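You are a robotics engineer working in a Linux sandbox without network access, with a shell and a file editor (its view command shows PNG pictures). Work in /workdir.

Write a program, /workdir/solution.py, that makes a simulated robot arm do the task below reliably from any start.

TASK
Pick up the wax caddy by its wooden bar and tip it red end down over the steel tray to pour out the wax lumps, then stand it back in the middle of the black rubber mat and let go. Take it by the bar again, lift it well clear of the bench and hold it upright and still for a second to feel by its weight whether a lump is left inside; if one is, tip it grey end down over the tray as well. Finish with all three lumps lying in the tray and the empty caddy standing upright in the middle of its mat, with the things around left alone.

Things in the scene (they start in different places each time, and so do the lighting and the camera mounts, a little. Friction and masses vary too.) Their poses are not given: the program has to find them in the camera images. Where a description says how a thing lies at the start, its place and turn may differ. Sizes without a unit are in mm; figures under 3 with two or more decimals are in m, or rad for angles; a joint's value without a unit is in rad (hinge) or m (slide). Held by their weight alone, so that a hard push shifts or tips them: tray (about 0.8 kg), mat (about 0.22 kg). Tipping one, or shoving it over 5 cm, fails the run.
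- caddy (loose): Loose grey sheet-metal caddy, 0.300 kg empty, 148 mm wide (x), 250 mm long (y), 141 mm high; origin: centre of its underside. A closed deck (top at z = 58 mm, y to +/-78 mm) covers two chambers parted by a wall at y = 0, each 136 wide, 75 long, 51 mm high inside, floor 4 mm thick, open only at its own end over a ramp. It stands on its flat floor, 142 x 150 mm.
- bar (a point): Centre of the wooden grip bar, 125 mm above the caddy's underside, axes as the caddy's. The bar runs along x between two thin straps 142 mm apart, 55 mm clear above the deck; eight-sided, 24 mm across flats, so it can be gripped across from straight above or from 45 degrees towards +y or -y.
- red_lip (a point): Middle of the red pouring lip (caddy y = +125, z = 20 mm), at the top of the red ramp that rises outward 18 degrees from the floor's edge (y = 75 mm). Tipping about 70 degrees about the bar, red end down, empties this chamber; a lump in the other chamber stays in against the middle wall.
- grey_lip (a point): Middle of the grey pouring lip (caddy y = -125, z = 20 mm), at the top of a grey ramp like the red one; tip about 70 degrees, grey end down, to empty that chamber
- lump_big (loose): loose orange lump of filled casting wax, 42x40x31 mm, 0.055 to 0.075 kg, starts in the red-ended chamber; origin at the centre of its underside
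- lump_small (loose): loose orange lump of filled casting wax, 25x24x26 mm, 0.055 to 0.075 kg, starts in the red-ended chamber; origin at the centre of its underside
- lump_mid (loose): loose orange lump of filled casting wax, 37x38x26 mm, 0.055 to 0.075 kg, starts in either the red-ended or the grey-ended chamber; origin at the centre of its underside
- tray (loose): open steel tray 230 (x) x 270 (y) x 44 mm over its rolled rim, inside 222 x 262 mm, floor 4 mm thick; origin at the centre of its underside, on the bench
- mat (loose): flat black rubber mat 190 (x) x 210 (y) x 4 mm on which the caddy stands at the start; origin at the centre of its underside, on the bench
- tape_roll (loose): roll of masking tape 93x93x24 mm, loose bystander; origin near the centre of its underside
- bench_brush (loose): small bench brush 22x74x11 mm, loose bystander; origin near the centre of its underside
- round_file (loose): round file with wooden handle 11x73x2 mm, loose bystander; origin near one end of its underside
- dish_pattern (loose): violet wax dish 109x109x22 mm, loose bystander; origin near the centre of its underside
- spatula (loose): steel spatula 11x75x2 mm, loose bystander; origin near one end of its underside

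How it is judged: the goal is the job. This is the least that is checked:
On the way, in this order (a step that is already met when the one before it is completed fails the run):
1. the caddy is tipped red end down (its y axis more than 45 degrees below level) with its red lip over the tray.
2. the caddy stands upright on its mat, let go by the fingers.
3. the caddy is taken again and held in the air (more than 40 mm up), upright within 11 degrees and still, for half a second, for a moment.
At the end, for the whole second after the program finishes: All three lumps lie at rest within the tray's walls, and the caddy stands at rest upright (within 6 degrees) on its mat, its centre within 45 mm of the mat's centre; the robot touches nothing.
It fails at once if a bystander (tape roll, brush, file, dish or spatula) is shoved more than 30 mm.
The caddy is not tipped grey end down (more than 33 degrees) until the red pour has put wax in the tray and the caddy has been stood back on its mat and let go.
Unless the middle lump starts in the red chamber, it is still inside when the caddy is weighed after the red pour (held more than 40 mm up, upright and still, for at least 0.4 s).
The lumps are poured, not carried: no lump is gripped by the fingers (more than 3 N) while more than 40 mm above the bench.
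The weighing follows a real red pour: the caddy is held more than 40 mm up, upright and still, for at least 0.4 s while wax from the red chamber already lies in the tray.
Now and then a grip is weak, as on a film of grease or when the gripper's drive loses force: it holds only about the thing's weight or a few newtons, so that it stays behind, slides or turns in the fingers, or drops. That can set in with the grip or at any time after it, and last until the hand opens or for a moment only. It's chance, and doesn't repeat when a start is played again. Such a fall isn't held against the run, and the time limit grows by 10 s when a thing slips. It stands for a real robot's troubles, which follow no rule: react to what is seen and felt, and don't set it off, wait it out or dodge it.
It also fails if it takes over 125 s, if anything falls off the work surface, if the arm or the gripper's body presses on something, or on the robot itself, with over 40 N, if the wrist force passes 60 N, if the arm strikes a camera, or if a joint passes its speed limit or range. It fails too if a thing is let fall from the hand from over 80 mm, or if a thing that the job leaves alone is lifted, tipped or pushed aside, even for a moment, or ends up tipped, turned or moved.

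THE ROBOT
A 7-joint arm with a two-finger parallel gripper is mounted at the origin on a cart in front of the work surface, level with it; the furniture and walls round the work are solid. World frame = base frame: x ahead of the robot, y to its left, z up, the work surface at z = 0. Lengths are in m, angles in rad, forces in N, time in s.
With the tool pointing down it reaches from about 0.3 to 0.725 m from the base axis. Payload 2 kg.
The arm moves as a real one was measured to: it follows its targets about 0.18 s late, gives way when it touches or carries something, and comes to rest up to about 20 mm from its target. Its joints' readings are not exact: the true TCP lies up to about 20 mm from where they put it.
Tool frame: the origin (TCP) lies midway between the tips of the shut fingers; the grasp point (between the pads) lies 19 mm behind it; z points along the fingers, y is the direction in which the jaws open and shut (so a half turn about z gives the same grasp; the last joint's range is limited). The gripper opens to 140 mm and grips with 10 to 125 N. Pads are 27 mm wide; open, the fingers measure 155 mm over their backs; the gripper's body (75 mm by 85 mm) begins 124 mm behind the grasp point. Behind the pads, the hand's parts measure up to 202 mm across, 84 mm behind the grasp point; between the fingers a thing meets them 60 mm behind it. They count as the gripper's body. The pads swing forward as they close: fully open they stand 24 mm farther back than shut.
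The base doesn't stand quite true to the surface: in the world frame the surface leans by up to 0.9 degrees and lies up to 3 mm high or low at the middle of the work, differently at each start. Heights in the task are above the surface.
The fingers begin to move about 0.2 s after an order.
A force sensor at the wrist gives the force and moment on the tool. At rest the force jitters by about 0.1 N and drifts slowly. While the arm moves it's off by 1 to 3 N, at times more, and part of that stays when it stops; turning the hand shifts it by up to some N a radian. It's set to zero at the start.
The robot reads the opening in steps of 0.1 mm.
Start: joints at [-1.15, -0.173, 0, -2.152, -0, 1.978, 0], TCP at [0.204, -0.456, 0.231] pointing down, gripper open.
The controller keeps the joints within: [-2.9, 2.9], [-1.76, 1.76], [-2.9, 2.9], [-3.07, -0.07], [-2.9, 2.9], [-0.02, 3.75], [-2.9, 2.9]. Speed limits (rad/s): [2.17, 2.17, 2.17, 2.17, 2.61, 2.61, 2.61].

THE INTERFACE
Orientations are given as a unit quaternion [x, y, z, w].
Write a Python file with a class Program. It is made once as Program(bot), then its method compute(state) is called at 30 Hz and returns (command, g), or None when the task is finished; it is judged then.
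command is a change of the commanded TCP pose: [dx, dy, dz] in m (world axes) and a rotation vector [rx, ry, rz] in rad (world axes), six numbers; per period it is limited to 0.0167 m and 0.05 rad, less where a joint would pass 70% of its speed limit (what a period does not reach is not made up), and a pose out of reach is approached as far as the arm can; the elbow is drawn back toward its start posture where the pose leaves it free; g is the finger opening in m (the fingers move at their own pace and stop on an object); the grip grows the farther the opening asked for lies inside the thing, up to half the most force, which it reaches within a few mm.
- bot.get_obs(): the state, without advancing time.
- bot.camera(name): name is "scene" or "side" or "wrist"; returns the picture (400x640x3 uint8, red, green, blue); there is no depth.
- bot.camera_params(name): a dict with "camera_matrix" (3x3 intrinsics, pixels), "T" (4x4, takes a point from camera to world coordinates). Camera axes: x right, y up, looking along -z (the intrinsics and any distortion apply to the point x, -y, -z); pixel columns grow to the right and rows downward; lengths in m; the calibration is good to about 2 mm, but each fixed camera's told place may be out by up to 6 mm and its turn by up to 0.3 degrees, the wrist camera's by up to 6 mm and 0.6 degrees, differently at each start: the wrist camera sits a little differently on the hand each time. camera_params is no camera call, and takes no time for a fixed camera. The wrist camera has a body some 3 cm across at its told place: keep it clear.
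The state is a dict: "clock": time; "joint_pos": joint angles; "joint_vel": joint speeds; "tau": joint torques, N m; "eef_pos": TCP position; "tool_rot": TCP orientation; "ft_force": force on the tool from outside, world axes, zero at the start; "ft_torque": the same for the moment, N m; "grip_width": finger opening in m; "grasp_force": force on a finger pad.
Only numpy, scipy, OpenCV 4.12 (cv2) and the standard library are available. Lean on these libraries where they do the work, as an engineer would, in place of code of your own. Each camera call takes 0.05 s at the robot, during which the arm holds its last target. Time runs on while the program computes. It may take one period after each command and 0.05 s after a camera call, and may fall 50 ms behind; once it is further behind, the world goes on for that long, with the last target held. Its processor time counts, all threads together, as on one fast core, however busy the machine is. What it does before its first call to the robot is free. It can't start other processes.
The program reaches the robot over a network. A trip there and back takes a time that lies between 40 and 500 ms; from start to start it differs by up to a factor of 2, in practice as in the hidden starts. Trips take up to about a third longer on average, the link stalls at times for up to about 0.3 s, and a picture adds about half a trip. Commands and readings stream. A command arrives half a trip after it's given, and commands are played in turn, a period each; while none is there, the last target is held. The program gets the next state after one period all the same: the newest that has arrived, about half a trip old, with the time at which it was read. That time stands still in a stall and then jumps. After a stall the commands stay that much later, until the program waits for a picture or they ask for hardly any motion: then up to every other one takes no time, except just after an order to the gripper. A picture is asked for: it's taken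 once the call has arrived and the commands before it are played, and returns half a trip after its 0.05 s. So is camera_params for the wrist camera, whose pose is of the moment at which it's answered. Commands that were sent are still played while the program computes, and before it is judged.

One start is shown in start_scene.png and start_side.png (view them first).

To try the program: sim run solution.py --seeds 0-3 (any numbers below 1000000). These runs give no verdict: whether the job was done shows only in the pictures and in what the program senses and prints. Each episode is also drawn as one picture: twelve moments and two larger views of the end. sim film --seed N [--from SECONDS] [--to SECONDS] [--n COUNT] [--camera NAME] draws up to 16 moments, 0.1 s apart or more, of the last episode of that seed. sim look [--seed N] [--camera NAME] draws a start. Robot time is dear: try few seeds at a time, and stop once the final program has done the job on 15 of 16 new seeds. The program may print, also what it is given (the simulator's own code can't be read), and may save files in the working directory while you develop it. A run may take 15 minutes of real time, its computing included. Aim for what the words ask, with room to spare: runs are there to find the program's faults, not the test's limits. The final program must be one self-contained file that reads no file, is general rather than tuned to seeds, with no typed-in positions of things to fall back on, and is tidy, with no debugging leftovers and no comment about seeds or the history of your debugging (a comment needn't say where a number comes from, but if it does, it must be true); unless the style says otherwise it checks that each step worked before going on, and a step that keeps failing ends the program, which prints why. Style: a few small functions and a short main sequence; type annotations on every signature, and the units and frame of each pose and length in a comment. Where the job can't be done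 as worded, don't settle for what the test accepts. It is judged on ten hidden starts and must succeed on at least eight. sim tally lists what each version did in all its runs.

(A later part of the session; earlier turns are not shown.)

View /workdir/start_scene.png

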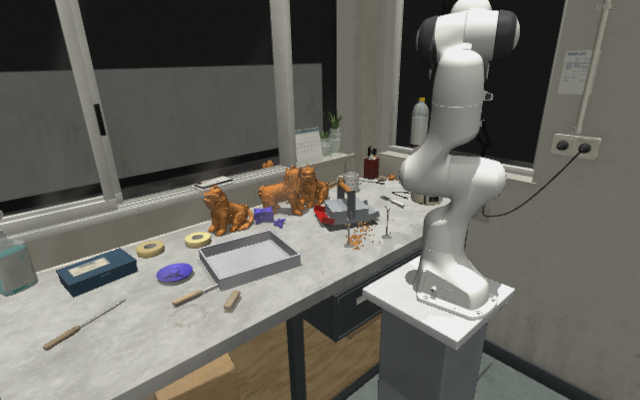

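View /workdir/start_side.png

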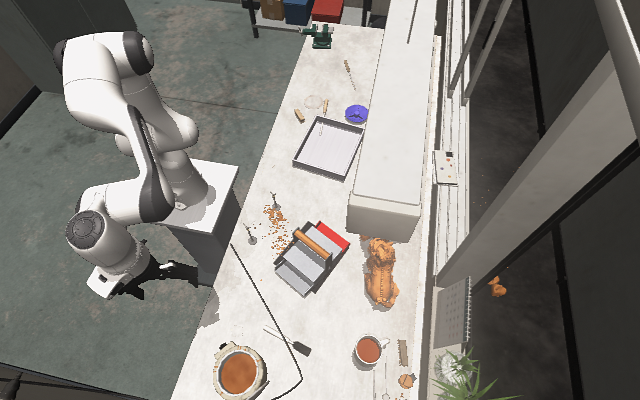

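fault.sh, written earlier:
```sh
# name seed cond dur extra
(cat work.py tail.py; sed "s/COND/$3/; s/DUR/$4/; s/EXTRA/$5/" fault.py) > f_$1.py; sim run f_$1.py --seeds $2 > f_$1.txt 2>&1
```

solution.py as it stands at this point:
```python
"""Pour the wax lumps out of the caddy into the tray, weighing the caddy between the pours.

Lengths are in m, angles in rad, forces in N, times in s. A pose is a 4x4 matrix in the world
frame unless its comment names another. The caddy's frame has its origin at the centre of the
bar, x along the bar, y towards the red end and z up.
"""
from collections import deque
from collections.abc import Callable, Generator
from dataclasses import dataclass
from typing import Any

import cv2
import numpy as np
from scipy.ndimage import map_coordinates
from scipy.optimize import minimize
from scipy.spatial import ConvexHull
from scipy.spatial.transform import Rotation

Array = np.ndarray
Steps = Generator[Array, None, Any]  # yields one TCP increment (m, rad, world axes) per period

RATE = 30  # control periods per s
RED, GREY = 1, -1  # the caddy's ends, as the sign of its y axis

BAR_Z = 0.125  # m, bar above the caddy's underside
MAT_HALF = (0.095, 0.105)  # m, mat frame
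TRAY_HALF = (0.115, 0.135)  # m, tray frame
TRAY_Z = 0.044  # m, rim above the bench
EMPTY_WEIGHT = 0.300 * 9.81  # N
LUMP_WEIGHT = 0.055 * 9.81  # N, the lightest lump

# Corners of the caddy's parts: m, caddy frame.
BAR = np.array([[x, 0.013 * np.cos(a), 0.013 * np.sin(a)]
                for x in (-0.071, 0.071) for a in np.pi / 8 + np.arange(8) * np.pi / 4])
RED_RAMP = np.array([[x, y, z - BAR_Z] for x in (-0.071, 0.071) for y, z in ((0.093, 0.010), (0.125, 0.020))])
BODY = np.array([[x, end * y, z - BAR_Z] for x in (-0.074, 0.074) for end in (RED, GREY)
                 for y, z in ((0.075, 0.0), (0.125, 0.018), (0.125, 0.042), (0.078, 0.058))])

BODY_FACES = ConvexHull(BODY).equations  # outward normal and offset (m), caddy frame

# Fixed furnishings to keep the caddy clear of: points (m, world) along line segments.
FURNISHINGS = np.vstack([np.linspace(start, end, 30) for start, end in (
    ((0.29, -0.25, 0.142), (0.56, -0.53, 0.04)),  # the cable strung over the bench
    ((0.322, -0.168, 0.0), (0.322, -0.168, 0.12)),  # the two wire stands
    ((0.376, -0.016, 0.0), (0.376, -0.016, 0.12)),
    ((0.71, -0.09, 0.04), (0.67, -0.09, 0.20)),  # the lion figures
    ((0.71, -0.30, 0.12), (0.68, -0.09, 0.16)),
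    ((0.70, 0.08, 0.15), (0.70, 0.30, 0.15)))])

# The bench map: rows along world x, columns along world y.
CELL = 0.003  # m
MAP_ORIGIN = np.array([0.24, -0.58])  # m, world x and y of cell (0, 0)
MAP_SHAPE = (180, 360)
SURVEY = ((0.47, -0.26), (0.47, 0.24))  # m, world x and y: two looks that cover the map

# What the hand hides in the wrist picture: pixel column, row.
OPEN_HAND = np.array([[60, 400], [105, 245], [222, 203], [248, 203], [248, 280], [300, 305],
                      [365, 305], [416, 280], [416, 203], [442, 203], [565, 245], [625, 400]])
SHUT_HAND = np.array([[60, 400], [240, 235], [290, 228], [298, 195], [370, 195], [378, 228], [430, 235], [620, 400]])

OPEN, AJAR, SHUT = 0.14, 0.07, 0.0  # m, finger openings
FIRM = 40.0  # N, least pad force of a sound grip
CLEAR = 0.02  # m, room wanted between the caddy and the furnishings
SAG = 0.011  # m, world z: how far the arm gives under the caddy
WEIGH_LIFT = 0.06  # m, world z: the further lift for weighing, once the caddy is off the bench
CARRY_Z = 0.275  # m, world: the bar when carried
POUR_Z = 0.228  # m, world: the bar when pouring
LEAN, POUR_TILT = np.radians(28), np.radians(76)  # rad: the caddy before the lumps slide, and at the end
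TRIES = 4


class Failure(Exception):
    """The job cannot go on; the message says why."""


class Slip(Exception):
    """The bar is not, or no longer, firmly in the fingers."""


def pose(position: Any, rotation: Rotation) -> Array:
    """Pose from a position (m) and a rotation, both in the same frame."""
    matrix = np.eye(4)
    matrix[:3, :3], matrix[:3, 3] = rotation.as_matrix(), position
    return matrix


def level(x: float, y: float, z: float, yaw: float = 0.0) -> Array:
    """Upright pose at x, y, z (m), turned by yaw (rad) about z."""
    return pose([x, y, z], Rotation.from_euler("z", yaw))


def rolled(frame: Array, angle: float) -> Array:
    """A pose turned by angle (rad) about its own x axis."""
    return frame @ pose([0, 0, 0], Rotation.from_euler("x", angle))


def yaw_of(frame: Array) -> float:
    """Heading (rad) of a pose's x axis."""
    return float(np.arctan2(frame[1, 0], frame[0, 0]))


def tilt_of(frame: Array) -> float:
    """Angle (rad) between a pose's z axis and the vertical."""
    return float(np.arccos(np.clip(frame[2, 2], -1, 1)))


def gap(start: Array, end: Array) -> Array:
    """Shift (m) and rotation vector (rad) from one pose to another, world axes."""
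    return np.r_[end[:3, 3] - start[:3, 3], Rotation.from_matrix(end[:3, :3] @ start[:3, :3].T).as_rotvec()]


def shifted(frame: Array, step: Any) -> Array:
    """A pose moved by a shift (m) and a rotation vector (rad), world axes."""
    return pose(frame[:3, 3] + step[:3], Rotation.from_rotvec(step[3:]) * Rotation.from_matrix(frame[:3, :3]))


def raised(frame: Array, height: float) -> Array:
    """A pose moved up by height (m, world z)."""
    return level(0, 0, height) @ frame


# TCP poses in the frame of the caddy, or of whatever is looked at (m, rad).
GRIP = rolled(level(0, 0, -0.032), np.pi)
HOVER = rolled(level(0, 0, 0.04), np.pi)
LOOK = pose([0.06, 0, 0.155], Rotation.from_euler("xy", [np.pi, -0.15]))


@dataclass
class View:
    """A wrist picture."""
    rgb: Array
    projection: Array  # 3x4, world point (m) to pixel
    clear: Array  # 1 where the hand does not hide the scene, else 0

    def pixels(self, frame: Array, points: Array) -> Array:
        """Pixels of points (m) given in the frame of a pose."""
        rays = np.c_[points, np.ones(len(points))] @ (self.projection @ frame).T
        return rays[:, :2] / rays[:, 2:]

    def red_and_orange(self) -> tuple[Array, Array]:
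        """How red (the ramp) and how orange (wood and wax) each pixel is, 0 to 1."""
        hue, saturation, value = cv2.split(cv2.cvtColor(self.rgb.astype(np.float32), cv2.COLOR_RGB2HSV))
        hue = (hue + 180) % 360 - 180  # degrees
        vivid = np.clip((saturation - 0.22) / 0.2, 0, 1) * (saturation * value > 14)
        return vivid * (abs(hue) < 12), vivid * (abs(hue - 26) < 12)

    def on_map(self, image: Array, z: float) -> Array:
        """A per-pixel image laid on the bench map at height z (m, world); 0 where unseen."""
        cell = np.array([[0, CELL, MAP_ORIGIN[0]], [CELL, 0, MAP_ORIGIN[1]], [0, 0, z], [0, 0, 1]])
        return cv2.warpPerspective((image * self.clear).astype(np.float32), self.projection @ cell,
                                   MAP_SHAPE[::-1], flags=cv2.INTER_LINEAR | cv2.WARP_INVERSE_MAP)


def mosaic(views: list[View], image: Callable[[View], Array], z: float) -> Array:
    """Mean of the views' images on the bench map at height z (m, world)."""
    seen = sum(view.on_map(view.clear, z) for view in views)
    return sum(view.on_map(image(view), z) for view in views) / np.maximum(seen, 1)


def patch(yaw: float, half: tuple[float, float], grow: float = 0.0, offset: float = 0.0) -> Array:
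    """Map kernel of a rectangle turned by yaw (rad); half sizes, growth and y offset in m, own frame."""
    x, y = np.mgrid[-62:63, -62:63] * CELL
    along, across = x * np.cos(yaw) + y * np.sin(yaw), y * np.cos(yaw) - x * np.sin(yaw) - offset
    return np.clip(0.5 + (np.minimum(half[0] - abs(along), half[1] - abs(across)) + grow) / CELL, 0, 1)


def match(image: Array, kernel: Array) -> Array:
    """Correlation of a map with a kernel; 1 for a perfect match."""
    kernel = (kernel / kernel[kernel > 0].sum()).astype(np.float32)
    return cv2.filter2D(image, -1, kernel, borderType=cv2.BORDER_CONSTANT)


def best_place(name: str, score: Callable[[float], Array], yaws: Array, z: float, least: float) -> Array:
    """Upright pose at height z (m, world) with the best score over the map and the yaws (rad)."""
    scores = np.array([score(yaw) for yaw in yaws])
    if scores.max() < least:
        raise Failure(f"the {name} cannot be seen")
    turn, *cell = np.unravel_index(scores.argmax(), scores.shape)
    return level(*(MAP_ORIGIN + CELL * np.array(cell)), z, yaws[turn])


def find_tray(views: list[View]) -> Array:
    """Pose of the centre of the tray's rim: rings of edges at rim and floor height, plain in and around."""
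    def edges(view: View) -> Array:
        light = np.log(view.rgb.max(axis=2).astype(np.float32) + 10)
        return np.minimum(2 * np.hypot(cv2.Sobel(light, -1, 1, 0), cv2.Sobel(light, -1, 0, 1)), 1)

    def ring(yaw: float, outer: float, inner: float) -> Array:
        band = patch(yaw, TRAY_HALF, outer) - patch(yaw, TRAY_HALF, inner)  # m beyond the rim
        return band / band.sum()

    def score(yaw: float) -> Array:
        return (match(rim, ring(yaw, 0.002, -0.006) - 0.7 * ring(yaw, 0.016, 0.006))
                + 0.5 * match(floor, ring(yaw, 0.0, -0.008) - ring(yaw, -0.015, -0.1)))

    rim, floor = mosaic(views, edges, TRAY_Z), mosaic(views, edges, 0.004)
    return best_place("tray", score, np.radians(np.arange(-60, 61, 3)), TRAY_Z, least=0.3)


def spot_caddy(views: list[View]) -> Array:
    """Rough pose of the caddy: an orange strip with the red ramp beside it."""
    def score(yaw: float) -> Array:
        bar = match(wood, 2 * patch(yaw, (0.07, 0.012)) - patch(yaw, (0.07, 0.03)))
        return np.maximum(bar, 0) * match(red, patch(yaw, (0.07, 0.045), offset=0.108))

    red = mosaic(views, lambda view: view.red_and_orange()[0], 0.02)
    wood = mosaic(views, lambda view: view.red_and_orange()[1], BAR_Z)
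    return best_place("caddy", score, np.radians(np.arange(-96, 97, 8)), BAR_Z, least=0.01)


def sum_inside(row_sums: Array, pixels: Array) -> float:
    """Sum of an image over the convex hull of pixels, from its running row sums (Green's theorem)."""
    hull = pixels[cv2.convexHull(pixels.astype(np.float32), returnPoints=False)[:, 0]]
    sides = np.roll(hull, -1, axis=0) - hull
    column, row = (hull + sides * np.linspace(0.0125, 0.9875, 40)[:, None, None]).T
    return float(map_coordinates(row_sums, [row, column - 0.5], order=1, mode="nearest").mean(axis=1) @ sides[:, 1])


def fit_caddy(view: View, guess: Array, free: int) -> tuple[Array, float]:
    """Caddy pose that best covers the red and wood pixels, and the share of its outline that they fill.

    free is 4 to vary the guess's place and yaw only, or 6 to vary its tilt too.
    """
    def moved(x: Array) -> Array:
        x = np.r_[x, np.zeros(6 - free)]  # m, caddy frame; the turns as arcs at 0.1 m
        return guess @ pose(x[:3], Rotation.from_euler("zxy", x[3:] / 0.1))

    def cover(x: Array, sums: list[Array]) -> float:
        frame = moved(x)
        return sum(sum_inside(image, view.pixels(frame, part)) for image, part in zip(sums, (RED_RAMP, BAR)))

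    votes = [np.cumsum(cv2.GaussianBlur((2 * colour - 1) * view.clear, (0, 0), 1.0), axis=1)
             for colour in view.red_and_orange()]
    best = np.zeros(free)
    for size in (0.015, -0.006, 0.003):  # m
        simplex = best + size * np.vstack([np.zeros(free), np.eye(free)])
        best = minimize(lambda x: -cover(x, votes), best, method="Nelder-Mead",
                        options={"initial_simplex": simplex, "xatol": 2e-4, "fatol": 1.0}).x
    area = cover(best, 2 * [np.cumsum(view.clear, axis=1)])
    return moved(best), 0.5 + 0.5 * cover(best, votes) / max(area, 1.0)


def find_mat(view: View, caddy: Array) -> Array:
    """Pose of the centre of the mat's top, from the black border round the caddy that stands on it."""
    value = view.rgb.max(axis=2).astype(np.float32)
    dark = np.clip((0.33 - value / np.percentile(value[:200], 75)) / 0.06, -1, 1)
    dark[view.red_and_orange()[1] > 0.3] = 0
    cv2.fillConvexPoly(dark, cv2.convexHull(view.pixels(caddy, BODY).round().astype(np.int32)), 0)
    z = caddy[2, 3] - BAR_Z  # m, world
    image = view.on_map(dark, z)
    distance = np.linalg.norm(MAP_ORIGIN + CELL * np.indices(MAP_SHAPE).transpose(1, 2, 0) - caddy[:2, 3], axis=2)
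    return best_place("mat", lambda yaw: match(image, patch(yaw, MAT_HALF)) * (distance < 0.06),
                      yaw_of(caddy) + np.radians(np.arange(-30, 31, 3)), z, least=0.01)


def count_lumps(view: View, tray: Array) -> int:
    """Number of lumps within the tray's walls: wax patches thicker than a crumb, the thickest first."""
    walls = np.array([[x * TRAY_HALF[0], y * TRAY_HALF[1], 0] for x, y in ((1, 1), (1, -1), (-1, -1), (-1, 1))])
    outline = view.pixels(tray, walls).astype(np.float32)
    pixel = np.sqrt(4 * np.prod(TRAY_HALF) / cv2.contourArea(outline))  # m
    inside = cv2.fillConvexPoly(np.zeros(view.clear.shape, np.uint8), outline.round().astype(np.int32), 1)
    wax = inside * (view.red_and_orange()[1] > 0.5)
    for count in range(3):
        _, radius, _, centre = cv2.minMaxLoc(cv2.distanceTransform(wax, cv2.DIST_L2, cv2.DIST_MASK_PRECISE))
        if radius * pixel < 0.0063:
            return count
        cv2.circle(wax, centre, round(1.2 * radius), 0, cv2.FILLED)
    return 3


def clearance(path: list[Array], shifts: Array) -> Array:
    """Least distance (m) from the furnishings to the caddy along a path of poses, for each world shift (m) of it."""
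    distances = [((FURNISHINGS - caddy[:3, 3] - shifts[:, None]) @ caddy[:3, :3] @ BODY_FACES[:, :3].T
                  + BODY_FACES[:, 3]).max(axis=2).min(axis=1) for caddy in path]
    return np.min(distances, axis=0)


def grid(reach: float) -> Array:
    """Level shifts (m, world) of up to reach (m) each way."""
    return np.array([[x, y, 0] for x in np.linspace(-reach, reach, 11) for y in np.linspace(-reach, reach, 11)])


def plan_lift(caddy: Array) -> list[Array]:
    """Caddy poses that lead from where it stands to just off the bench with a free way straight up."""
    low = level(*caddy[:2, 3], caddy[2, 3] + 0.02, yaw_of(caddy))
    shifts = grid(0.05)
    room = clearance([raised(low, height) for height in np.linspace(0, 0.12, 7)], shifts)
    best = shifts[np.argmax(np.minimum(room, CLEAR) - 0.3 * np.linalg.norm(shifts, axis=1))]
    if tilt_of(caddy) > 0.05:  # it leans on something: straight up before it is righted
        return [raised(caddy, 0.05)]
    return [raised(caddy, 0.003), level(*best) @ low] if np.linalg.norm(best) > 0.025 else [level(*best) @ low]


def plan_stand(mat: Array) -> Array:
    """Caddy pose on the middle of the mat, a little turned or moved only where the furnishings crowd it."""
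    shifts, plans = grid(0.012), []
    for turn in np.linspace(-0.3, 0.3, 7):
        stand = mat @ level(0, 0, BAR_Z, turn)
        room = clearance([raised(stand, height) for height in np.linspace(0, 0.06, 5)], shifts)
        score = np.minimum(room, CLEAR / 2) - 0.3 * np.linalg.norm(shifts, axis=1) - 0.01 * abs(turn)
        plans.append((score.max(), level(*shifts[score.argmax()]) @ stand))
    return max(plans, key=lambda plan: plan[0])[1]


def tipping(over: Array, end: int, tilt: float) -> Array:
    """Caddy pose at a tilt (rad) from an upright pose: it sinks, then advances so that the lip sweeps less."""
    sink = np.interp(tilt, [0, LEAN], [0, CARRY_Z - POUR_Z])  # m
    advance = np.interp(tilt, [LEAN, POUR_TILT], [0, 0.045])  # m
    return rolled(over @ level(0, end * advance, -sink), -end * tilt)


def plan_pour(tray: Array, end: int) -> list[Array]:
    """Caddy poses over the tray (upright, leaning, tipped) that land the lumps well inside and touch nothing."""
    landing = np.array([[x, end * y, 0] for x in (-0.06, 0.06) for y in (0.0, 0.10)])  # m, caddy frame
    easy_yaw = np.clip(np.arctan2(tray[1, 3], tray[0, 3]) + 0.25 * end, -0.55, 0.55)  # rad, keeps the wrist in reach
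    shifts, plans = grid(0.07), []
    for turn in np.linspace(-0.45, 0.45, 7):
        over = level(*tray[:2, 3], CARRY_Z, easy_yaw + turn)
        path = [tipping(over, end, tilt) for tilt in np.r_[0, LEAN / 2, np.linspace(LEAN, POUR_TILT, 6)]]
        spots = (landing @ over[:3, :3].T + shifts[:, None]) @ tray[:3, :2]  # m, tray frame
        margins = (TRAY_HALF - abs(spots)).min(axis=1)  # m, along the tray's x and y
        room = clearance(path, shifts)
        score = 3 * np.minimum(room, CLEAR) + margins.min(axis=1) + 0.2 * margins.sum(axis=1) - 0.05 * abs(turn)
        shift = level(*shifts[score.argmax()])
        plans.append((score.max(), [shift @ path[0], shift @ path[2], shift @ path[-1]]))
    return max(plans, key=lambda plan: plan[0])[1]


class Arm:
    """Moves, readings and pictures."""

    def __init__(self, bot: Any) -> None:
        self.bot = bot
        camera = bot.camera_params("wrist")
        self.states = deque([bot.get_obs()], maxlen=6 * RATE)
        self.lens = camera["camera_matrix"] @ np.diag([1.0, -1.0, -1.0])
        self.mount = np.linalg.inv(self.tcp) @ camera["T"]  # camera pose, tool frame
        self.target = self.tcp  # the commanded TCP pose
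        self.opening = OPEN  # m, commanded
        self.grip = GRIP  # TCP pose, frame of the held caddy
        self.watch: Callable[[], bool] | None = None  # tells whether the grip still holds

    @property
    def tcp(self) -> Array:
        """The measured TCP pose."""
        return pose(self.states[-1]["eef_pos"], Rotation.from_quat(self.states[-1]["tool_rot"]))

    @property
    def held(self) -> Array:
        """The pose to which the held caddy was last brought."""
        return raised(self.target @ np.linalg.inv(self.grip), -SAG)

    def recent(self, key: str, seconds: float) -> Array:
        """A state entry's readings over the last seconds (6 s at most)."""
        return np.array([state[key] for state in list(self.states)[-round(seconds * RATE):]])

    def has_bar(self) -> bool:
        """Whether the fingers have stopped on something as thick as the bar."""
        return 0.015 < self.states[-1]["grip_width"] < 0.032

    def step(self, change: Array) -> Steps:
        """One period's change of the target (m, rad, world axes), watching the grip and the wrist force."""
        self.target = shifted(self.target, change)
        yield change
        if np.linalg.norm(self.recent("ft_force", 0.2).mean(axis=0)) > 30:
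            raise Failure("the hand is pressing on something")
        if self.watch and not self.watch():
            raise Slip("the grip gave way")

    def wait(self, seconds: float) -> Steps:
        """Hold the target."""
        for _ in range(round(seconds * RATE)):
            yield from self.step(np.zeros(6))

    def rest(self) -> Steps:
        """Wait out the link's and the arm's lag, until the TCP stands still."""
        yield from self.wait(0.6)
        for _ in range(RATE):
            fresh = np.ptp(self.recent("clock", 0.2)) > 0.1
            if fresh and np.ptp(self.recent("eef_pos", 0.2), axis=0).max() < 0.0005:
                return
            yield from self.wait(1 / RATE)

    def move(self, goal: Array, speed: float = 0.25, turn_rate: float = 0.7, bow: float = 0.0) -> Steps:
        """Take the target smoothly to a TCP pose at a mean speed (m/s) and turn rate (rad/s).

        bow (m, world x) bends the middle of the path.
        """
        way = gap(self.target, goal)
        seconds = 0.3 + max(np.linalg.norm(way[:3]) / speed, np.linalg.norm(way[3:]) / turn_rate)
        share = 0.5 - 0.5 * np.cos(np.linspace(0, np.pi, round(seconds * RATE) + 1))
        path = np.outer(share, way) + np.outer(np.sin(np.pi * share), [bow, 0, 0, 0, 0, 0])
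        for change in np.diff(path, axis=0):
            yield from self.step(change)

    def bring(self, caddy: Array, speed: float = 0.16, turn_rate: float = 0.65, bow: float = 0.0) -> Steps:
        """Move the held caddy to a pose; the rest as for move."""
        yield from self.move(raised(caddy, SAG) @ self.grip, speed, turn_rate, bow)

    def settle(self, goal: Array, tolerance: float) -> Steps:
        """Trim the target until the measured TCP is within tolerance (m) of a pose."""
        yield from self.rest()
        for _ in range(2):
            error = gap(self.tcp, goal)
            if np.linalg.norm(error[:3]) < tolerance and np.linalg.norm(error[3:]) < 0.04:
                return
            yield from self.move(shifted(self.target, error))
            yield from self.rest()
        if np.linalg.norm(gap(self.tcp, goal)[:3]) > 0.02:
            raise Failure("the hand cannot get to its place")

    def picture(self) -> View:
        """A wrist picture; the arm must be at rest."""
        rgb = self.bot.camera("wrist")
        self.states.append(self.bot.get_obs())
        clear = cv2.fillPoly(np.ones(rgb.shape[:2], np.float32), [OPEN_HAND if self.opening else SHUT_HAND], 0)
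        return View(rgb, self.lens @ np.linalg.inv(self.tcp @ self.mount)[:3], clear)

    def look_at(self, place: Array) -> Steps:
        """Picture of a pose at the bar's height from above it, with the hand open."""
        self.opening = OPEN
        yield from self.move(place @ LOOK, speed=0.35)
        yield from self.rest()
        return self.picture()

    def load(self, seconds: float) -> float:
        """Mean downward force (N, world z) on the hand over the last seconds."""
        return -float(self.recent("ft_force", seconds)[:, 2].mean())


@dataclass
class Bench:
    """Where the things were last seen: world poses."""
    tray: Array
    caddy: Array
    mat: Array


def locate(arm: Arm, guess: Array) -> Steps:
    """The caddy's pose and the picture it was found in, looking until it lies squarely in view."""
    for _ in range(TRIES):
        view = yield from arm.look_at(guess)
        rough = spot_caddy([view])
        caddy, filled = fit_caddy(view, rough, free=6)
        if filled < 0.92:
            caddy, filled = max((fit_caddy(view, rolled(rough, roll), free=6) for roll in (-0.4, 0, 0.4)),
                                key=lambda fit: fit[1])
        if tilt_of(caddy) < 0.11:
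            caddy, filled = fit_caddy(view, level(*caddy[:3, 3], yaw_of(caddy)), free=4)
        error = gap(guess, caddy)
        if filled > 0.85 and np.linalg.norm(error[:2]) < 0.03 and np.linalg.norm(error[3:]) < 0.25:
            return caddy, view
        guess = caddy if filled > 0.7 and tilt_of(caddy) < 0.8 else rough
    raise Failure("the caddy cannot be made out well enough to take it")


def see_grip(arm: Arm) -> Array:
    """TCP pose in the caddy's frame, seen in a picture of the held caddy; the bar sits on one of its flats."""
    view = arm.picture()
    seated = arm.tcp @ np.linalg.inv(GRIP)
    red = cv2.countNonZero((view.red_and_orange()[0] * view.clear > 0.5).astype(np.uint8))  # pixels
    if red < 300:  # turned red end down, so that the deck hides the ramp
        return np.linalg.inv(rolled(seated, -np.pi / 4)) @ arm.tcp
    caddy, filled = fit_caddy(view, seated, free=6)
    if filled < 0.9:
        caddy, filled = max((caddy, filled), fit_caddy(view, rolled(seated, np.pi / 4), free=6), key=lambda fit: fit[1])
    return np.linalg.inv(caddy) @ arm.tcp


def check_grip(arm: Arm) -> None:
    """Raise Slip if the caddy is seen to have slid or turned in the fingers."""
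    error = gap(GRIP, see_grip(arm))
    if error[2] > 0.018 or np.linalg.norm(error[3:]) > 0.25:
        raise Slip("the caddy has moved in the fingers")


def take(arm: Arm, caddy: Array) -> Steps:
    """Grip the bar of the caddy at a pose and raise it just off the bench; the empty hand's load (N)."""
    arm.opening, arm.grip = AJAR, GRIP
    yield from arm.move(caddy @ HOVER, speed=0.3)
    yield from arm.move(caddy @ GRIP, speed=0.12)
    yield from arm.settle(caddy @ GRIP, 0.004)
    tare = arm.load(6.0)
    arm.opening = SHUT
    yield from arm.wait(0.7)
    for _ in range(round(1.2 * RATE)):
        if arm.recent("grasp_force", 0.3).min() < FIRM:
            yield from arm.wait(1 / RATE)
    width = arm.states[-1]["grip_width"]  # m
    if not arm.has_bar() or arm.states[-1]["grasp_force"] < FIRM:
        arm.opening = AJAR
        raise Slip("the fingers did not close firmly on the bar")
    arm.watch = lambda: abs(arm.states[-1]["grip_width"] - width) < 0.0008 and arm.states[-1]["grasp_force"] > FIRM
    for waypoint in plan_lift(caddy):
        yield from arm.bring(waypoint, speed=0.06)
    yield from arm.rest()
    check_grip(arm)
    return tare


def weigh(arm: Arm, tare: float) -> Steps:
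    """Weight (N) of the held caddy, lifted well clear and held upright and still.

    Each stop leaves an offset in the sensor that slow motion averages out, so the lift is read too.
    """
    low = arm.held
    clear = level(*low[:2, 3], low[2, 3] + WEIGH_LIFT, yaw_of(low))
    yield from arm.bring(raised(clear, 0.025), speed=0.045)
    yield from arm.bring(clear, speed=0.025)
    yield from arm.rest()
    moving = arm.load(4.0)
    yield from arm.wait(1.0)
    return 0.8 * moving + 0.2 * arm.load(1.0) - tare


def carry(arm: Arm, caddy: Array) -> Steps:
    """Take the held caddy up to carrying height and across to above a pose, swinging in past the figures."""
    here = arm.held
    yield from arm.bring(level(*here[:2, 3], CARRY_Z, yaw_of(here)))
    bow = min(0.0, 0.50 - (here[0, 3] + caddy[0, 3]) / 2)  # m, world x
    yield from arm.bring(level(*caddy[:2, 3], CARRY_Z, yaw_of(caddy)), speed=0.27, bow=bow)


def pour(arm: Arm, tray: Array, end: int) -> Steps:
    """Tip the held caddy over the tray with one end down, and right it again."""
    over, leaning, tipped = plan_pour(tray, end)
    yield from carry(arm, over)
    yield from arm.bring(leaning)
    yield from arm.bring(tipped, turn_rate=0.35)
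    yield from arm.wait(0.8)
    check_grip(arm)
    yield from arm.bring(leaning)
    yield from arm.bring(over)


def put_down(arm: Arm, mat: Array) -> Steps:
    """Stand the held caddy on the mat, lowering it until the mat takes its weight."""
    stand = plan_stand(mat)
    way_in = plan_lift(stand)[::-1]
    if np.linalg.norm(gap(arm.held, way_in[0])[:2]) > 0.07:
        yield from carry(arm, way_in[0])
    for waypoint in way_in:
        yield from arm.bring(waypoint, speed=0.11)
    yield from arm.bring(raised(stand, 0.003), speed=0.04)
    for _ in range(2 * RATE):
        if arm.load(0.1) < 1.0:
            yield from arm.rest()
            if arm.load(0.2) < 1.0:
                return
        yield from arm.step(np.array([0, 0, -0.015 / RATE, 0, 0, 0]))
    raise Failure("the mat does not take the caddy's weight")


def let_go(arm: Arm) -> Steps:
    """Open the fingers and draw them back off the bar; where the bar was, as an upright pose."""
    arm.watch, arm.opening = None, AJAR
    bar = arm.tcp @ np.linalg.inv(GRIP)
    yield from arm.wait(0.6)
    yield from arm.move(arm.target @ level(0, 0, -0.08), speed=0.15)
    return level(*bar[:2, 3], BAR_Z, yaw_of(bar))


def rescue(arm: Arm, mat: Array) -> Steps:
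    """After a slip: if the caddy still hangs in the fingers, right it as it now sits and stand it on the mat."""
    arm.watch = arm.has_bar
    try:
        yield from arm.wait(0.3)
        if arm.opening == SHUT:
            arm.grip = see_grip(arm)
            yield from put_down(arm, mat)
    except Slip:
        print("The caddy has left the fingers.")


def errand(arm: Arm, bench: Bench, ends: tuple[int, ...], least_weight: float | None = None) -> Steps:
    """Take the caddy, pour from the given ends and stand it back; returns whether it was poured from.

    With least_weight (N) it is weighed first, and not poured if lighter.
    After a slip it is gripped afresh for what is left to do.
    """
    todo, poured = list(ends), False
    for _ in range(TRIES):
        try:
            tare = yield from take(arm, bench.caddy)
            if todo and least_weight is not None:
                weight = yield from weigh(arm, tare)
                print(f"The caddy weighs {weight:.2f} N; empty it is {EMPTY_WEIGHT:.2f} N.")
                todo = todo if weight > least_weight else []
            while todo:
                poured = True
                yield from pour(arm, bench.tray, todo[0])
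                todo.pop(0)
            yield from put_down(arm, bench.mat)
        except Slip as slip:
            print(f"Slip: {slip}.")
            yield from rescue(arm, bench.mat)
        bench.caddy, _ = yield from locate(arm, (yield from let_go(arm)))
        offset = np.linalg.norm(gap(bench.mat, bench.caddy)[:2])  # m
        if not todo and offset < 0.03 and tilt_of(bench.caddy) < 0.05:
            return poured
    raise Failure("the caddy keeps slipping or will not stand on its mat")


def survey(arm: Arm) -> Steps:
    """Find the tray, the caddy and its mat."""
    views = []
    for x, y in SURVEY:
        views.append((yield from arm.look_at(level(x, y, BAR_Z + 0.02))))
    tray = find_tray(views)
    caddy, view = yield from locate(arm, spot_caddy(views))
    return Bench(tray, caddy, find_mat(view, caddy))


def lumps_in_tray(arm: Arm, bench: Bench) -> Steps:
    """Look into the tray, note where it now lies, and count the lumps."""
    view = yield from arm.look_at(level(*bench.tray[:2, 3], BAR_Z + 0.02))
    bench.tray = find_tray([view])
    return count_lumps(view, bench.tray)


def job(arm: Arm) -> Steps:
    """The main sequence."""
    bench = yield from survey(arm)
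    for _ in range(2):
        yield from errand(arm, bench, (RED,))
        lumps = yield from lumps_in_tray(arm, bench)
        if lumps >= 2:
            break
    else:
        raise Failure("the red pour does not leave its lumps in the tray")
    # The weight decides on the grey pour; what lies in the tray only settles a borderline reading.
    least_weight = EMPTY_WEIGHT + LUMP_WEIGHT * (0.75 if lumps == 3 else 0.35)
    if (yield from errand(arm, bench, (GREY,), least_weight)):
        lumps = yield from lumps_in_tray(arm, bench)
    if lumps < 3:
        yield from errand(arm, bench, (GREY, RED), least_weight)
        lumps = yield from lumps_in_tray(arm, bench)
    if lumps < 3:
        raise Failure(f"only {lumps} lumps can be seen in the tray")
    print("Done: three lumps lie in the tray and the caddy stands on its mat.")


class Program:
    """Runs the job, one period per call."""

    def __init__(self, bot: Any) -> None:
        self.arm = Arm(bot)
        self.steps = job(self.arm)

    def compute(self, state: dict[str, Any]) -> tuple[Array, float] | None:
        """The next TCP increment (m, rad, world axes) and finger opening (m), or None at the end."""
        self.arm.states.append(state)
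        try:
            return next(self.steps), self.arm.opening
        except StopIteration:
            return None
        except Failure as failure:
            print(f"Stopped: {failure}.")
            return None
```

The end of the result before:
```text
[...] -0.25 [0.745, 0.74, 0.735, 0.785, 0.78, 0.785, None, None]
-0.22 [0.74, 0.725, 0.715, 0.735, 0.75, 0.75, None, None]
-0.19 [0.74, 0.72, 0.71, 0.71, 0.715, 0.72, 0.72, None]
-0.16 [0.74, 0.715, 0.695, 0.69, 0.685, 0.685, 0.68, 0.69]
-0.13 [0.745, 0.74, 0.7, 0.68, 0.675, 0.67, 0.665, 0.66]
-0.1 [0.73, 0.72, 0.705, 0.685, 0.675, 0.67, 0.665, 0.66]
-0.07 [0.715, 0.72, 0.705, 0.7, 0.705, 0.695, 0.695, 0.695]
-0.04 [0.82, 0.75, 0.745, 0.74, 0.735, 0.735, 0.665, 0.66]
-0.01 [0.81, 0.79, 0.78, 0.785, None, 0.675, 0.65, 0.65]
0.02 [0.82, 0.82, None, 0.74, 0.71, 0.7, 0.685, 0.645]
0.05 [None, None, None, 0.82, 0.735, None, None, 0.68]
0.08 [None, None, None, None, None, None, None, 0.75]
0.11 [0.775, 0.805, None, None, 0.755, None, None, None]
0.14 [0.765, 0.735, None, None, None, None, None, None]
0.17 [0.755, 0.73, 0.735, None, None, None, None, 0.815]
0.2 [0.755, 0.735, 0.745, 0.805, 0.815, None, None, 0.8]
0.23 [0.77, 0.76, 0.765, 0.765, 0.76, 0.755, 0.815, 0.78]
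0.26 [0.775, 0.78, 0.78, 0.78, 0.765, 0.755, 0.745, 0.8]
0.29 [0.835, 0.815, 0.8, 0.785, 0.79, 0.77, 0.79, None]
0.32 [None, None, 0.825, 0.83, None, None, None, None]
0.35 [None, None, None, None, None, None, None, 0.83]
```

```bash
cd /workdir; cat > t5.py <<'E'
import work,pickle,glob,sys
from work import *
np.set_printoptions(precision=4,suppress=True,linewidth=200)
V=[]
for f in sorted(glob.glob('data/r2*.pkl')):
    P=pickle.load(open(f,'rb'))[0]
    if len(P)>3:
        v=View(P[2][1],P[2][2],P[2][3].astype(np.float32));V.append((v,spot_caddy([v])))
for rad,hl,inner,rx in ((.013,.071,.093,.071),(.0136,.071,.093,.071),(.0136,.072,.093,.073),(.0136,.072,.090,.073),(.014,.072,.091,.074),(.013,.072,.091,.074)):
    work.BAR=np.array([[x,rad*np.cos(a),rad*np.sin(a)] for x in (-hl,hl) for a in np.pi/8+np.arange(8)*np.pi/4])
    work.RED_RAMP=np.array([[x,y,z-BAR_Z] for x in (-rx,rx) for y,z in ((inner,.02-(.125-inner)*.325),(.125,.02))])
    R=[]
    for v,g in V:
        a,fa=fit_caddy(v,g,6);b,fb=fit_caddy(v,g,4);e=Rotation.from_matrix(a[:3,:3]).as_euler('ZXY');R.append([a[2,3],b[2,3],e[1],e[2],fa,fb])
    print(rad,hl,inner,rx,np.mean(R,0),np.std(R,0))
E
python3 t5.py
```

```text
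0.013 0.071 0.093 0.071 [ 0.1419  0.1283 -0.0365 -0.0199  0.9526  0.9663] [0.0038 0.0054 0.0101 0.0098 0.0047 0.0048]
0.0136 0.071 0.093 0.071 [ 0.1383  0.1272 -0.0298 -0.0191  0.9428  0.9555] [0.004  0.0055 0.0111 0.0094 0.0044 0.0061]
0.0136 0.072 0.093 0.073 [ 0.1343  0.126  -0.0238 -0.0234  0.9477  0.9566] [0.0036 0.0052 0.0104 0.0085 0.004  0.0059]
0.0136 0.072 0.09 0.073 [ 0.1331  0.1274 -0.013  -0.0234  0.9465  0.9529] [0.0036 0.0054 0.0101 0.0084 0.0045 0.0061]
0.014 0.072 0.091 0.074 [ 0.1314  0.1259 -0.0134 -0.0286  0.9407  0.9459] [0.004  0.0054 0.0093 0.0078 0.0054 0.0071]
0.013 0.072 0.091 0.074 [ 0.1354  0.1275 -0.0207 -0.0274  0.9581  0.9654] [0.0039 0.0054 0.0096 0.0088 0.0046 0.0043]
```

```bash
cd /workdir; python3 - <<'E'
s=open('work.py').read()
def cut(a,b,new):
    global s
    i=s.index(a);j=s.index(b,i);s=s[:i]+new+s[j:]
def rep(a,b):
    global s
    assert a in s,a
    s=s.replace(a,b)
cut("# Corners of the caddy","BODY =",'''# Corners of the caddy's parts: m, caddy frame. The coloured ones are a shade large, as pictures show them.
BAR = np.array([[x, 0.0136 * np.cos(a), 0.0136 * np.sin(a)]
                for x in (-0.072, 0.072) for a in np.pi / 8 + np.arange(8) * np.pi / 4])
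RED_RAMP = np.array([[x, y, z - BAR_Z] for x in (-0.073, 0.073) for y, z in ((0.090, 0.009), (0.125, 0.020))])
''')
cut("    ((0.71, -0.09, 0.04)","\n# The bench map",'''    ((0.72, -0.10, 0.04), (0.665, -0.11, 0.21)),  # the lion figures
    ((0.74, -0.27, 0.08), (0.68, -0.14, 0.17)),
    ((0.735, 0.15, 0.08), (0.75, 0.28, 0.20)))])
''')
rep("np.clip(reach, 0.46, 0.67)","np.clip(reach, 0.45, 0.69)")
rep("- 0.5 * strain","- strain")
rep('''def clearance(''','''def within_reach(tcp: Array) -> Array:
    """A TCP pose, drawn level towards the base as far as needed for the arm not to be stretched out."""
    wrist = (tcp @ level(0, 0, -HAND_LENGTH))[:3, 3]  # m, world
    radius = np.hypot(*wrist[:2])
    limit = 0.088 + np.sqrt(max(0.68 ** 2 - (wrist[2] - 0.333) ** 2, 0))  # m: wrist offset, span, shoulder height
    return level(*wrist[:2] / radius * min(limit - radius, 0), 0) @ tcp


def clearance(''')
rep("WRIST_Z = 0.32  # m, caddy frame: the arm's wrist when the bar is held","HAND_LENGTH = 0.351  # m, tool z: from the arm's wrist to the TCP")
rep("((path[-1] @ level(0, 0, WRIST_Z))[:3, 3] + shifts)[:, :2], axis=1)  # m, from the base axis","(wrist + shifts)[:, :2], axis=1)  # m, from the base axis")
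rep("        reach = np.linalg","        wrist = (path[-1] @ GRIP @ level(0, 0, -HAND_LENGTH))[:3, 3]  # m, world\n        reach = np.linalg")
rep("self.move(place @ LOOK, speed=0.35)\n        yield from self.rest()\n","""self.move(within_reach(place @ LOOK), speed=0.35)
        yield from self.rest()
        if np.linalg.norm(gap(self.target, self.tcp)[:3]) > 0.025:  # the controller cut a command short
            self.target = self.tcp
""")
rep("maxlen=6 * RATE)","maxlen=5 * RATE)\n        self.idle_loads: deque[float] = deque(maxlen=25 * RATE)  # N, world z: readings with the hand empty")
rep("(6 s at most)","(5 s at most)")
rep("        yield change\n","""        yield change
        if self.states[-1]["grip_width"] > AJAR - 0.01:
            self.idle_loads.append(self.load(1 / RATE))
""")
rep("    tare = arm.load(6.0)\n","")
rep("    check_grip(arm)\n    return tare\n","    check_grip(arm)\n")
rep("just off the bench; the empty hand's load (N).","just off the bench.")
rep("    yield from arm.move(caddy @ HOVER, speed=0.3)\n","    yield from arm.move(caddy @ HOVER, speed=0.3)\n    yield from arm.settle(caddy @ HOVER, 0.015)\n")
rep("def weigh(arm: Arm, tare: float)","def weigh(arm: Arm)")
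cut("    moving = arm.load(4.0)","def carry",'''    yield from arm.wait(1.0)
    print('  weight', arm.states[-1]['clock'], arm.load(4.5), arm.load(1.0), np.mean(arm.idle_loads), arm.tcp[:3,3]) #DBG
    return arm.load(4.5) - float(np.mean(arm.idle_loads))


''')
rep("tare = yield from take","yield from take");rep("weigh(arm, tare)","weigh(arm)")
rep("    return moved(best), 0.5 + 0.5 * cover(best, votes) / max(area, 1.0)","    return moved(best), (0.5 + 0.5 * cover(best, votes) / area if area > 500 else 0.0)")
rep("    return max(0.0, -moved[2]), moved[3]","    if np.linalg.norm(moved[:3]) > 0.05:\n        raise Slip(\"the bar is not between the pads\")\n    return max(0.0, -moved[2]), moved[3]")
open('work.py','w').write(s)
E
python3 - <<'E'
import sys;sys.path.insert(0,'/workdir')
from work import *
np.set_printoptions(precision=3,suppress=True,legacy='1.25')
for xy in ((.615,.257),(.63,.28),(.6,.15),(.6,-.3),(.58,-.33),(.6,-.18),(.42,.28)):
  for y in (-.2,.2):
    for e in (1,-1): print(xy,y,e,end='');plan_pour(level(*xy,.044,y),e)
E
sh fault.sh a 53 "tilt>30" 0.25 0.0025 & sh fault.sh b 54 "abs(p[1])<.1 and p[2]>.22 and t>27" 9 0.02 & sh fault.sh c 52 "abs(p[1])<.05 and p[2]>.22" 9 0.02 & sh fault.sh d 29 "t>45 and tilt>45" 0.3 0.0025 & wait; cat f_?.txt | grep -v "lump 0\|  lift\|closed"
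```

```text
(0.615, 0.257) -0.2 1  pour (0.45000000000000007, 0.6940451700016591, array([ 0.014, -0.07 ,  0.   ]), 0.01743163808205274, array([0.034, 0.033]))
(0.615, 0.257) -0.2 -1  pour (-0.3, 0.5257312335266447, array([0.014, 0.042, 0.   ]), 0.047210599110763724, array([0.05 , 0.073]))
(0.615, 0.257) 0.2 1  pour (0.45000000000000007, 0.6940451700016591, array([ 0.014, -0.07 ,  0.   ]), 0.01743163808205274, array([0.032, 0.049]))
(0.615, 0.257) 0.2 -1  pour (0.15000000000000002, 0.6544031016639101, array([-0.014,  0.07 ,  0.   ]), 0.046220715708957874, array([0.05 , 0.061]))
(0.63, 0.28) -0.2 1  pour (0.45000000000000007, 0.7023807012538341, array([-0.014, -0.07 ,  0.   ]), 0.022682755907491914, array([0.007, 0.027]))
(0.63, 0.28) -0.2 -1  pour (-0.3, 0.5394891242025702, array([0.014, 0.042, 0.   ]), 0.03967751652709042, array([0.05 , 0.073]))
(0.63, 0.28) 0.2 1  pour (0.45000000000000007, 0.7023807012538341, array([-0.014, -0.07 ,  0.   ]), 0.022682755907491914, array([0.004, 0.054]))
(0.63, 0.28) 0.2 -1  pour (0.15000000000000002, 0.6689796754957594, array([-0.014,  0.07 ,  0.   ]), 0.03267738606414293, array([0.05 , 0.061]))
(0.6, 0.15) -0.2 1  pour (0.6, 0.58609896147922, array([ 0.028, -0.042,  0.   ]), 0.03591922129090408, array([0.037, 0.056]))
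(0.6, 0.15) -0.2 -1  pour (-0.3, 0.5299377987815429, array([0.014, 0.042, 0.   ]), 0.029919984334884506, array([0.05 , 0.073]))
(0.6, 0.15) 0.2 1  pour (0.29999999999999993, 0.6773832679116537, array([ 0.014, -0.042,  0.   ]), 0.05355020779660899, array([0.05 , 0.073]))
(0.6, 0.15) 0.2 -1  pour (0.15000000000000002, 0.6521781395280525, array([-0.014,  0.07 ,  0.   ]), 0.06286622133931834, array([0.05 , 0.061]))
(0.6, -0.3) -0.2 1  pour (-0.3, 0.6907770353923246, array([-0.014, -0.042,  0.   ]), 0.038639148416277205, array([0.05 , 0.073]))
(0.6, -0.3) -0.2 -1  pour (-0.6, 0.6954403111496268, array([-0.014,  0.014,  0.   ]), 0.022438337469335407, array([0.004, 0.03 ]))
(0.6, -0.3) 0.2 1  pour (0.29999999999999993, 0.509241651912729, array([ 0.014, -0.042,  0.   ]), 0.04874729002788061, array([0.05 , 0.073]))
(0.6, -0.3) 0.2 -1  pour (-0.6, 0.6954403111496268, array([-0.014,  0.014,  0.   ]), 0.022438337469335407, array([-0.009,  0.039]))
(0.58, -0.33) -0.2 1  pour (-0.3, 0.6715956717466056, array([-0.014, -0.042,  0.   ]), 0.03776136521599127, array([0.05 , 0.073]))
(0.58, -0.33) -0.2 -1  pour (-0.6, 0.7015645092534737, array([0.014, 0.042, 0.   ]), 0.020843780293192393, array([0.026, 0.063]))
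(0.58, -0.33) 0.2 1  pour (0.29999999999999993, 0.49036356119270386, array([ 0.014, -0.042,  0.   ]), 0.04459581584804753, array([0.05 , 0.073]))
(0.58, -0.33) 0.2 -1  pour (-0.6, 0.7015645092534737, array([0.014, 0.042, 0.   ]), 0.020843780293192393, array([0.024, 0.054]))
(0.6, -0.18) -0.2 1  pour (0.45000000000000007, 0.467266461182626, array([ 0.014, -0.056,  0.   ]), 0.02501491270814507, array([0.032, 0.047]))
(0.6, -0.18) -0.2 -1  pour (-0.15000000000000002, 0.6938894431663395, array([-0.028,  0.07 ,  0.   ]), 0.01795571024805198, array([0.014, 0.069]))
(0.6, -0.18) 0.2 1  pour (0.29999999999999993, 0.5087928885286229, array([ 0.   , -0.042,  0.   ]), 0.02119513493923446, array([0.037, 0.071]))
(0.6, -0.18) 0.2 -1  pour (-0.15000000000000002, 0.6938894431663395, array([-0.028,  0.07 ,  0.   ]), 0.01795571024805198, array([0.011, 0.04 ]))
(0.42, 0.28) -0.2 1  pour (0.6, 0.5856219070514671, array([ 0.028, -0.042,  0.   ]), 0.11614083746738345, array([0.037, 0.056]))
(0.42, 0.28) -0.2 -1  pour (0.15000000000000002, 0.46094694022145405, array([-0.014,  0.028,  0.   ]), 0.19087868527706986, array([0.039, 0.045]))
(0.42, 0.28) 0.2 1  pour (0.29999999999999993, 0.6640514879616398, array([ 0.014, -0.042,  0.   ]), 0.09171050106291098, array([0.05 , 0.073]))
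(0.42, 0.28) 0.2 -1  pour (0.29999999999999993, 0.5110417166363569, array([-0.014,  0.042,  0.   ]), 0.18903812712461465, array([0.05 , 0.073]))
seed 53: ran (55.84 s, 3.02 s of it while the program computed)
  peaks (forces smoothed over 0.04 s; joint_speed as a share of its limit): {'wrist_N': 24.71, 'joint_speed': 0.4}
  printed:
      fit6 10.7083 [0.445  0.1622 0.1335] 0.021938710375269548 0.9410189287601687
      fit [0.4458 0.1621 0.1284] -0.06483866790672062 0.9498320641604578
      tray [ 0.498 -0.253  0.044] -0.20943951023931953 mat [0.444  0.176  0.0034]
      grip 17.9167 [-0.0018  0.0014  0.0018  0.0219 -0.0525  0.0162] 0.9355956302425653
      pour (np.float64(-0.3), np.float64(0.5903879050732118), array([-0.014, -0.042,  0.   ]), np.float64(0.01890339200523819), array([0.0503, 0.074 ]))
    FAULT 23.45 30.390488301046695 [ 0.4806 -0.3031  0.2016]
    Slip: the grip gave way.
      at 24.2083 0.025116 0.7057661097496748
      grip 25.1417 [-0.0021  0.0002 -0.0032 -0.6543 -0.5309 -0.1831] 0.9387006692659356
      down 33.725 [0.    0.    0.125 0.    0.    0.   ] [-0.0093  0.0092  0.0585  0.0484  0.0138  0.0077] [-7.6634 -3.45   22.654 ]
      fit6 38.2417 [0.4205 0.3378 0.1243] 1.8013190472271123 0.9392333485916279
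      fit [0.4205 0.3378 0.1243] 0.16986836739896338 0.9392333485916279
      fit6 41.3333 [0.4195 0.3374 0.1298] 0.04278999037962409 0.9412742199873829
      fit [0.4213 0.3379 0.1121] 0.183465770053029 0.9628138852076857
    Slip: the grip gave way.
      at 46.6417 0.023597999999999997 30.396931094583124
      grip 47.55 [-0.0057  0.0007  0.0051  0.032  -0.0238 -0.0074] 0.9293123250195701
    Stopped: the mat does not take the caddy's weight.
    data/r22811_2522.pkl
seed 53 drawn, picture: /workdir/pics/film_27_53.png
1 run
seed 54: ran (99.15 s, 4.49 s of it while the program computed)
  peaks (forces smoothed over 0.04 s; joint_speed as a share of its limit): {'wrist_N': 8.67, 'joint_speed': 0.5}
  printed:
      fit6 11.775 [ 0.5805 -0.2463  0.128 ] 0.01684129779890754 0.9458305732669317
      fit [ 0.5807 -0.2463  0.1218] -0.0306383558498591 0.9549660314858329
      tray [0.579 0.26  0.044] -0.15707963267948966 mat [ 0.567  -0.25   -0.0032]
      grip 19.1667 [ 0.0011 -0.0012 -0.0014  0.0249 -0.0238  0.0005] 0.9365819418294438
      pour (np.float64(0.6), np.float64(0.6528528739991297), array([ 0.028, -0.042,  0.   ]), np.float64(0.019869753341197033), array([0.0369, 0.0567]))
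      grip 27.825 [ 0.0009 -0.0014  0.0018  0.059  -0.0402  0.0045] 0.9477872007940782
    FAULT 32.2667 1.9977663186174122 [0.5462 0.0951 0.2479]
    Slip: the grip gave way.
      at 32.9083 0.02691 0.0
    The caddy has left the fingers.
      fit6 36.8083 [ 0.5198 -0.1602  0.1298] 0.031009923769036944 0.9506106887256855
      fit [ 0.5207 -0.1604  0.1215] 0.23208542252954972 0.9571786079524021
      grip 43.6333 [ 0.0018 -0.0016 -0.0009  0.0364 -0.0229  0.0115] 0.9465526925378107
      down 49.775 [0.    0.    0.125 0.    0.    0.   ] [-0.0061  0.0013 -0.0018  0.0093  0.0217  0.0037] [-2.8885  1.8767  4.1972]
      fit6 53.45 [ 0.562  -0.2525  0.1281] 0.021628391670848963 0.952519038948288
      fit [ 0.5623 -0.2526  0.1209] 0.12936561357611592 0.9580708557048451
      tray [0.582 0.257 0.044] -0.15707963267948966
      grip 65.9917 [ 0.0022 -0.0016 -0.003   0.0499 -0.0164  0.0043] 0.9514979053122612
      weight 71.2333 3.7780424442023164 3.676470809297993 0.09140139347764803 [ 0.5586 -0.2482  0.1738]
    The caddy weighs 3.69 N; empty it is 2.94 N.
      pour (np.float64(-0.15000000000000002), np.float64(0.5443168380590402), array([0.014, 0.056, 0.   ]), np.float64(0.08320220437377916), array([0.0492, 0.0771]))
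      grip 79.6917 [ 0.0021 -0.0021 -0.0014  0.0347 -0.0089 -0.0114] 0.9248192889851398
      down 89.5583 [0.    0.    0.125 0.    0.    0.   ] [-0.0046  0.0031 -0.0038  0.016   0.017  -0.0099] [-4.0625  2.0709  6.055 ]
      fit6 93.4 [ 0.5631 -0.2517  0.1304] 0.0258499906917554 0.946174698309109
      fit [ 0.5643 -0.2517  0.1213] 0.10491307044478157 0.9578751333423627
      tray [0.582 0.257 0.044] -0.15707963267948966
    Done: three lumps lie in the tray and the caddy stands on its mat.
    data/r22875_2525.pkl
seed 54 drawn, picture: /workdir/pics/film_28_54.png
1 run
seed 52: ran (86.68 s, 5.34 s of it while the program computed)
  peaks (forces smoothed over 0.04 s; joint_speed as a share of its limit): {'wrist_N': 7.83, 'joint_speed': 0.55}
  printed:
      fit6 10.8333 [ 0.5243 -0.0963  0.1305] 0.03104695085106198 0.9486924108649624
      fit [ 0.526  -0.0966  0.1218] -0.11068937760713521 0.9595415646027912
      tray [0.615 0.257 0.044] 0.0 mat [ 0.534  -0.088  -0.0032]
      grip 18.7583 [-0.0073  0.0009 -0.0065  0.0439 -0.0262 -0.0031] 0.9445958604961838
      pour (np.float64(0.45000000000000007), np.float64(0.6940451700016591), array([ 0.014, -0.07 ,  0.   ]), np.float64(0.01743163808205274), array([0.0315, 0.0389]))
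    FAULT 21.125 0.3649452757850062 [ 0.5184 -0.0496  0.2399]
    Slip: the grip gave way.
      at 21.7167 0.023736 18.613553778268397
    The caddy has left the fingers.
      fit6 25.2583 [0.6206 0.2168 0.1313] 1.1195831613050462 0.9405677869531541
      fit [0.6206 0.2168 0.1313] 0.18243524536686806 0.9405677869531541
      fit6 28.15 [0.6266 0.221  0.1022] 0.43205580773036484 0.8990908225386872
      fit [0.6266 0.221  0.1022] 0.5128571925976728 0.8990908225386872
      fit6 31.45 [0.6191 0.2119 0.1451] 0.3712747901483028 0.8909389660761792
      fit [0.6191 0.2119 0.1451] 0.49324213935977884 0.8909389660761792
      grip 40.4833 [-0.0073  0.0009  0.0065 -0.0092 -0.0543  0.0033] 0.9105453539732618
      pour (np.float64(0.45000000000000007), np.float64(0.6940451700016591), array([ 0.014, -0.07 ,  0.   ]), np.float64(0.01743163808205274), array([0.0315, 0.0389]))
      grip 47.1333 [-0.0085  0.0015 -0.0046  0.0602 -0.0626 -0.0011] 0.9521669901046903
      down 56.0583 [0.    0.    0.125 0.    0.    0.   ] [-0.009   0.0082 -0.0024 -0.0088  0.0195  0.0155] [-0.2723  0.3301  2.8362]
      fit6 59.5583 [ 0.522  -0.0814  0.1318] 0.037873231889316995 0.9498405622197675
      fit [ 0.5231 -0.0818  0.1228] -0.11153327281489338 0.9576946731812274
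      tray [0.618 0.254 0.044] 0.0
      grip 72.2917 [-0.0014  0.0016 -0.0065  0.0346 -0.0309  0.0142] 0.9505198815777578
      weight 77.6583 3.0778764839808925 2.86612531921384 0.06226250401721395 [ 0.5133 -0.0688  0.1797]
    The caddy weighs 3.02 N; empty it is 2.94 N.
      down 81.1833 [0.    0.    0.125 0.    0.    0.   ] [-0.0098  0.0137  0.0042  0.0096  0.0204  0.0114] [-2.811   1.3809  5.1969]
      fit6 84.8417 [ 0.5235 -0.0759  0.1317] 0.03798205211943427 0.9504678283117765
      fit [ 0.5253 -0.0762  0.1231] -0.1054915433052138 0.958630692811033
    Done: three lumps lie in the tray and the caddy stands on its mat.
    data/r22852_2532.pkl
seed 52 drawn, picture: /workdir/pics/film_29_52.png
1 run
seed 29: ran (98.82 s, 3.88 s of it while the program computed)
  peaks (forces smoothed over 0.04 s; joint_speed as a share of its limit): {'wrist_N': 12.18, 'joint_speed': 0.6}
  printed:
      fit6 9.875 [0.4974 0.2158 0.1359] 0.04841215041898829 0.9528307707573223
      fit [0.5003 0.2154 0.1258] -0.1650423623026497 0.966062020255374
      tray [ 0.498 -0.328  0.044] -0.05235987755982989 mat [0.507  0.2    0.0008]
      grip 17.4667 [-0.0093  0.002   0.0021  0.0185 -0.0435  0.0105] 0.931961823437196
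      pour (np.float64(0.0), np.float64(0.5121531597181893), array([ 0.014, -0.014,  0.   ]), np.float64(0.01546793643377492), array([0.0404, 0.0452]))
      grip 26.275 [-0.0087  0.002  -0.0003  0.059  -0.0347  0.006 ] 0.9503080203333825
      down 35.75 [0.    0.    0.125 0.    0.    0.   ] [-0.006   0.0003  0.0015 -0.0012  0.0204  0.0112] [-1.6229  0.5965  3.1798]
      fit6 39.15 [0.4963 0.204  0.1356] 0.04759919908838078 0.9568912996396313
      fit [0.4977 0.2034 0.1305] -0.42244773013624437 0.9599865597246906
      tray [ 0.498 -0.322  0.044] -0.05235987755982989
      grip 51.025 [-0.0032  0.0032 -0.008   0.0425 -0.0514  0.0219] 0.9420099703935337
      weight 56.2167 3.4398220967868696 3.2090770947369633 0.05179046625080471 [0.493  0.1995 0.1845]
    The caddy weighs 3.39 N; empty it is 2.94 N.
      pour (np.float64(-0.6), np.float64(0.65881070683167), array([0.028, 0.042, 0.   ]), np.float64(0.03461993251991613), array([0.0375, 0.0604]))
    FAULT 62.05 45.20012812535474 [ 0.5187 -0.2802  0.203 ]
    Slip: the grip gave way.
      at 62.725 0.024012 4.1224270680982045
      no red
      down 69.8667 [0.    0.    0.125 0.    0.    0.   ] [ 0.0028 -0.0059  0.0376  0.026  -0.0076 -0.0202] [-0.8574 -5.0585 11.1715]
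      fit6 74.225 [0.5134 0.1837 0.1362] 0.04845782290623572 0.956745854393946
      fit [0.516  0.1823 0.1311] -0.46962303820903833 0.9587903759303134
      grip 81.6667 [-0.0083  0.0028 -0.0031  0.0167 -0.0378  0.0227] 0.9357043913004628
      weight 86.7917 2.869579698177347 2.7711399122764684 -0.022182807845546847 [0.5123 0.1769 0.1862]
    The caddy weighs 2.89 N; empty it is 2.94 N.
      down 89.9167 [0.    0.    0.125 0.    0.    0.   ] [-0.0038 -0.0056  0.0063 -0.0185  0.016  -0.0036] [-2.7164 -1.0325  3.8666]
      fit6 93.25 [0.4974 0.1952 0.139 ] 0.04640149583603114 0.950825677462672
      fit [0.4988 0.1947 0.1299] -0.43375266489706976 0.9610886214147639
      tray [ 0.498 -0.322  0.044] -0.05235987755982989
    Done: three lumps lie in the tray and the caddy stands on its mat.
    data/r22874_2531.pkl
seed 29 drawn, picture: /workdir/pics/film_30_29.png
1 run
```

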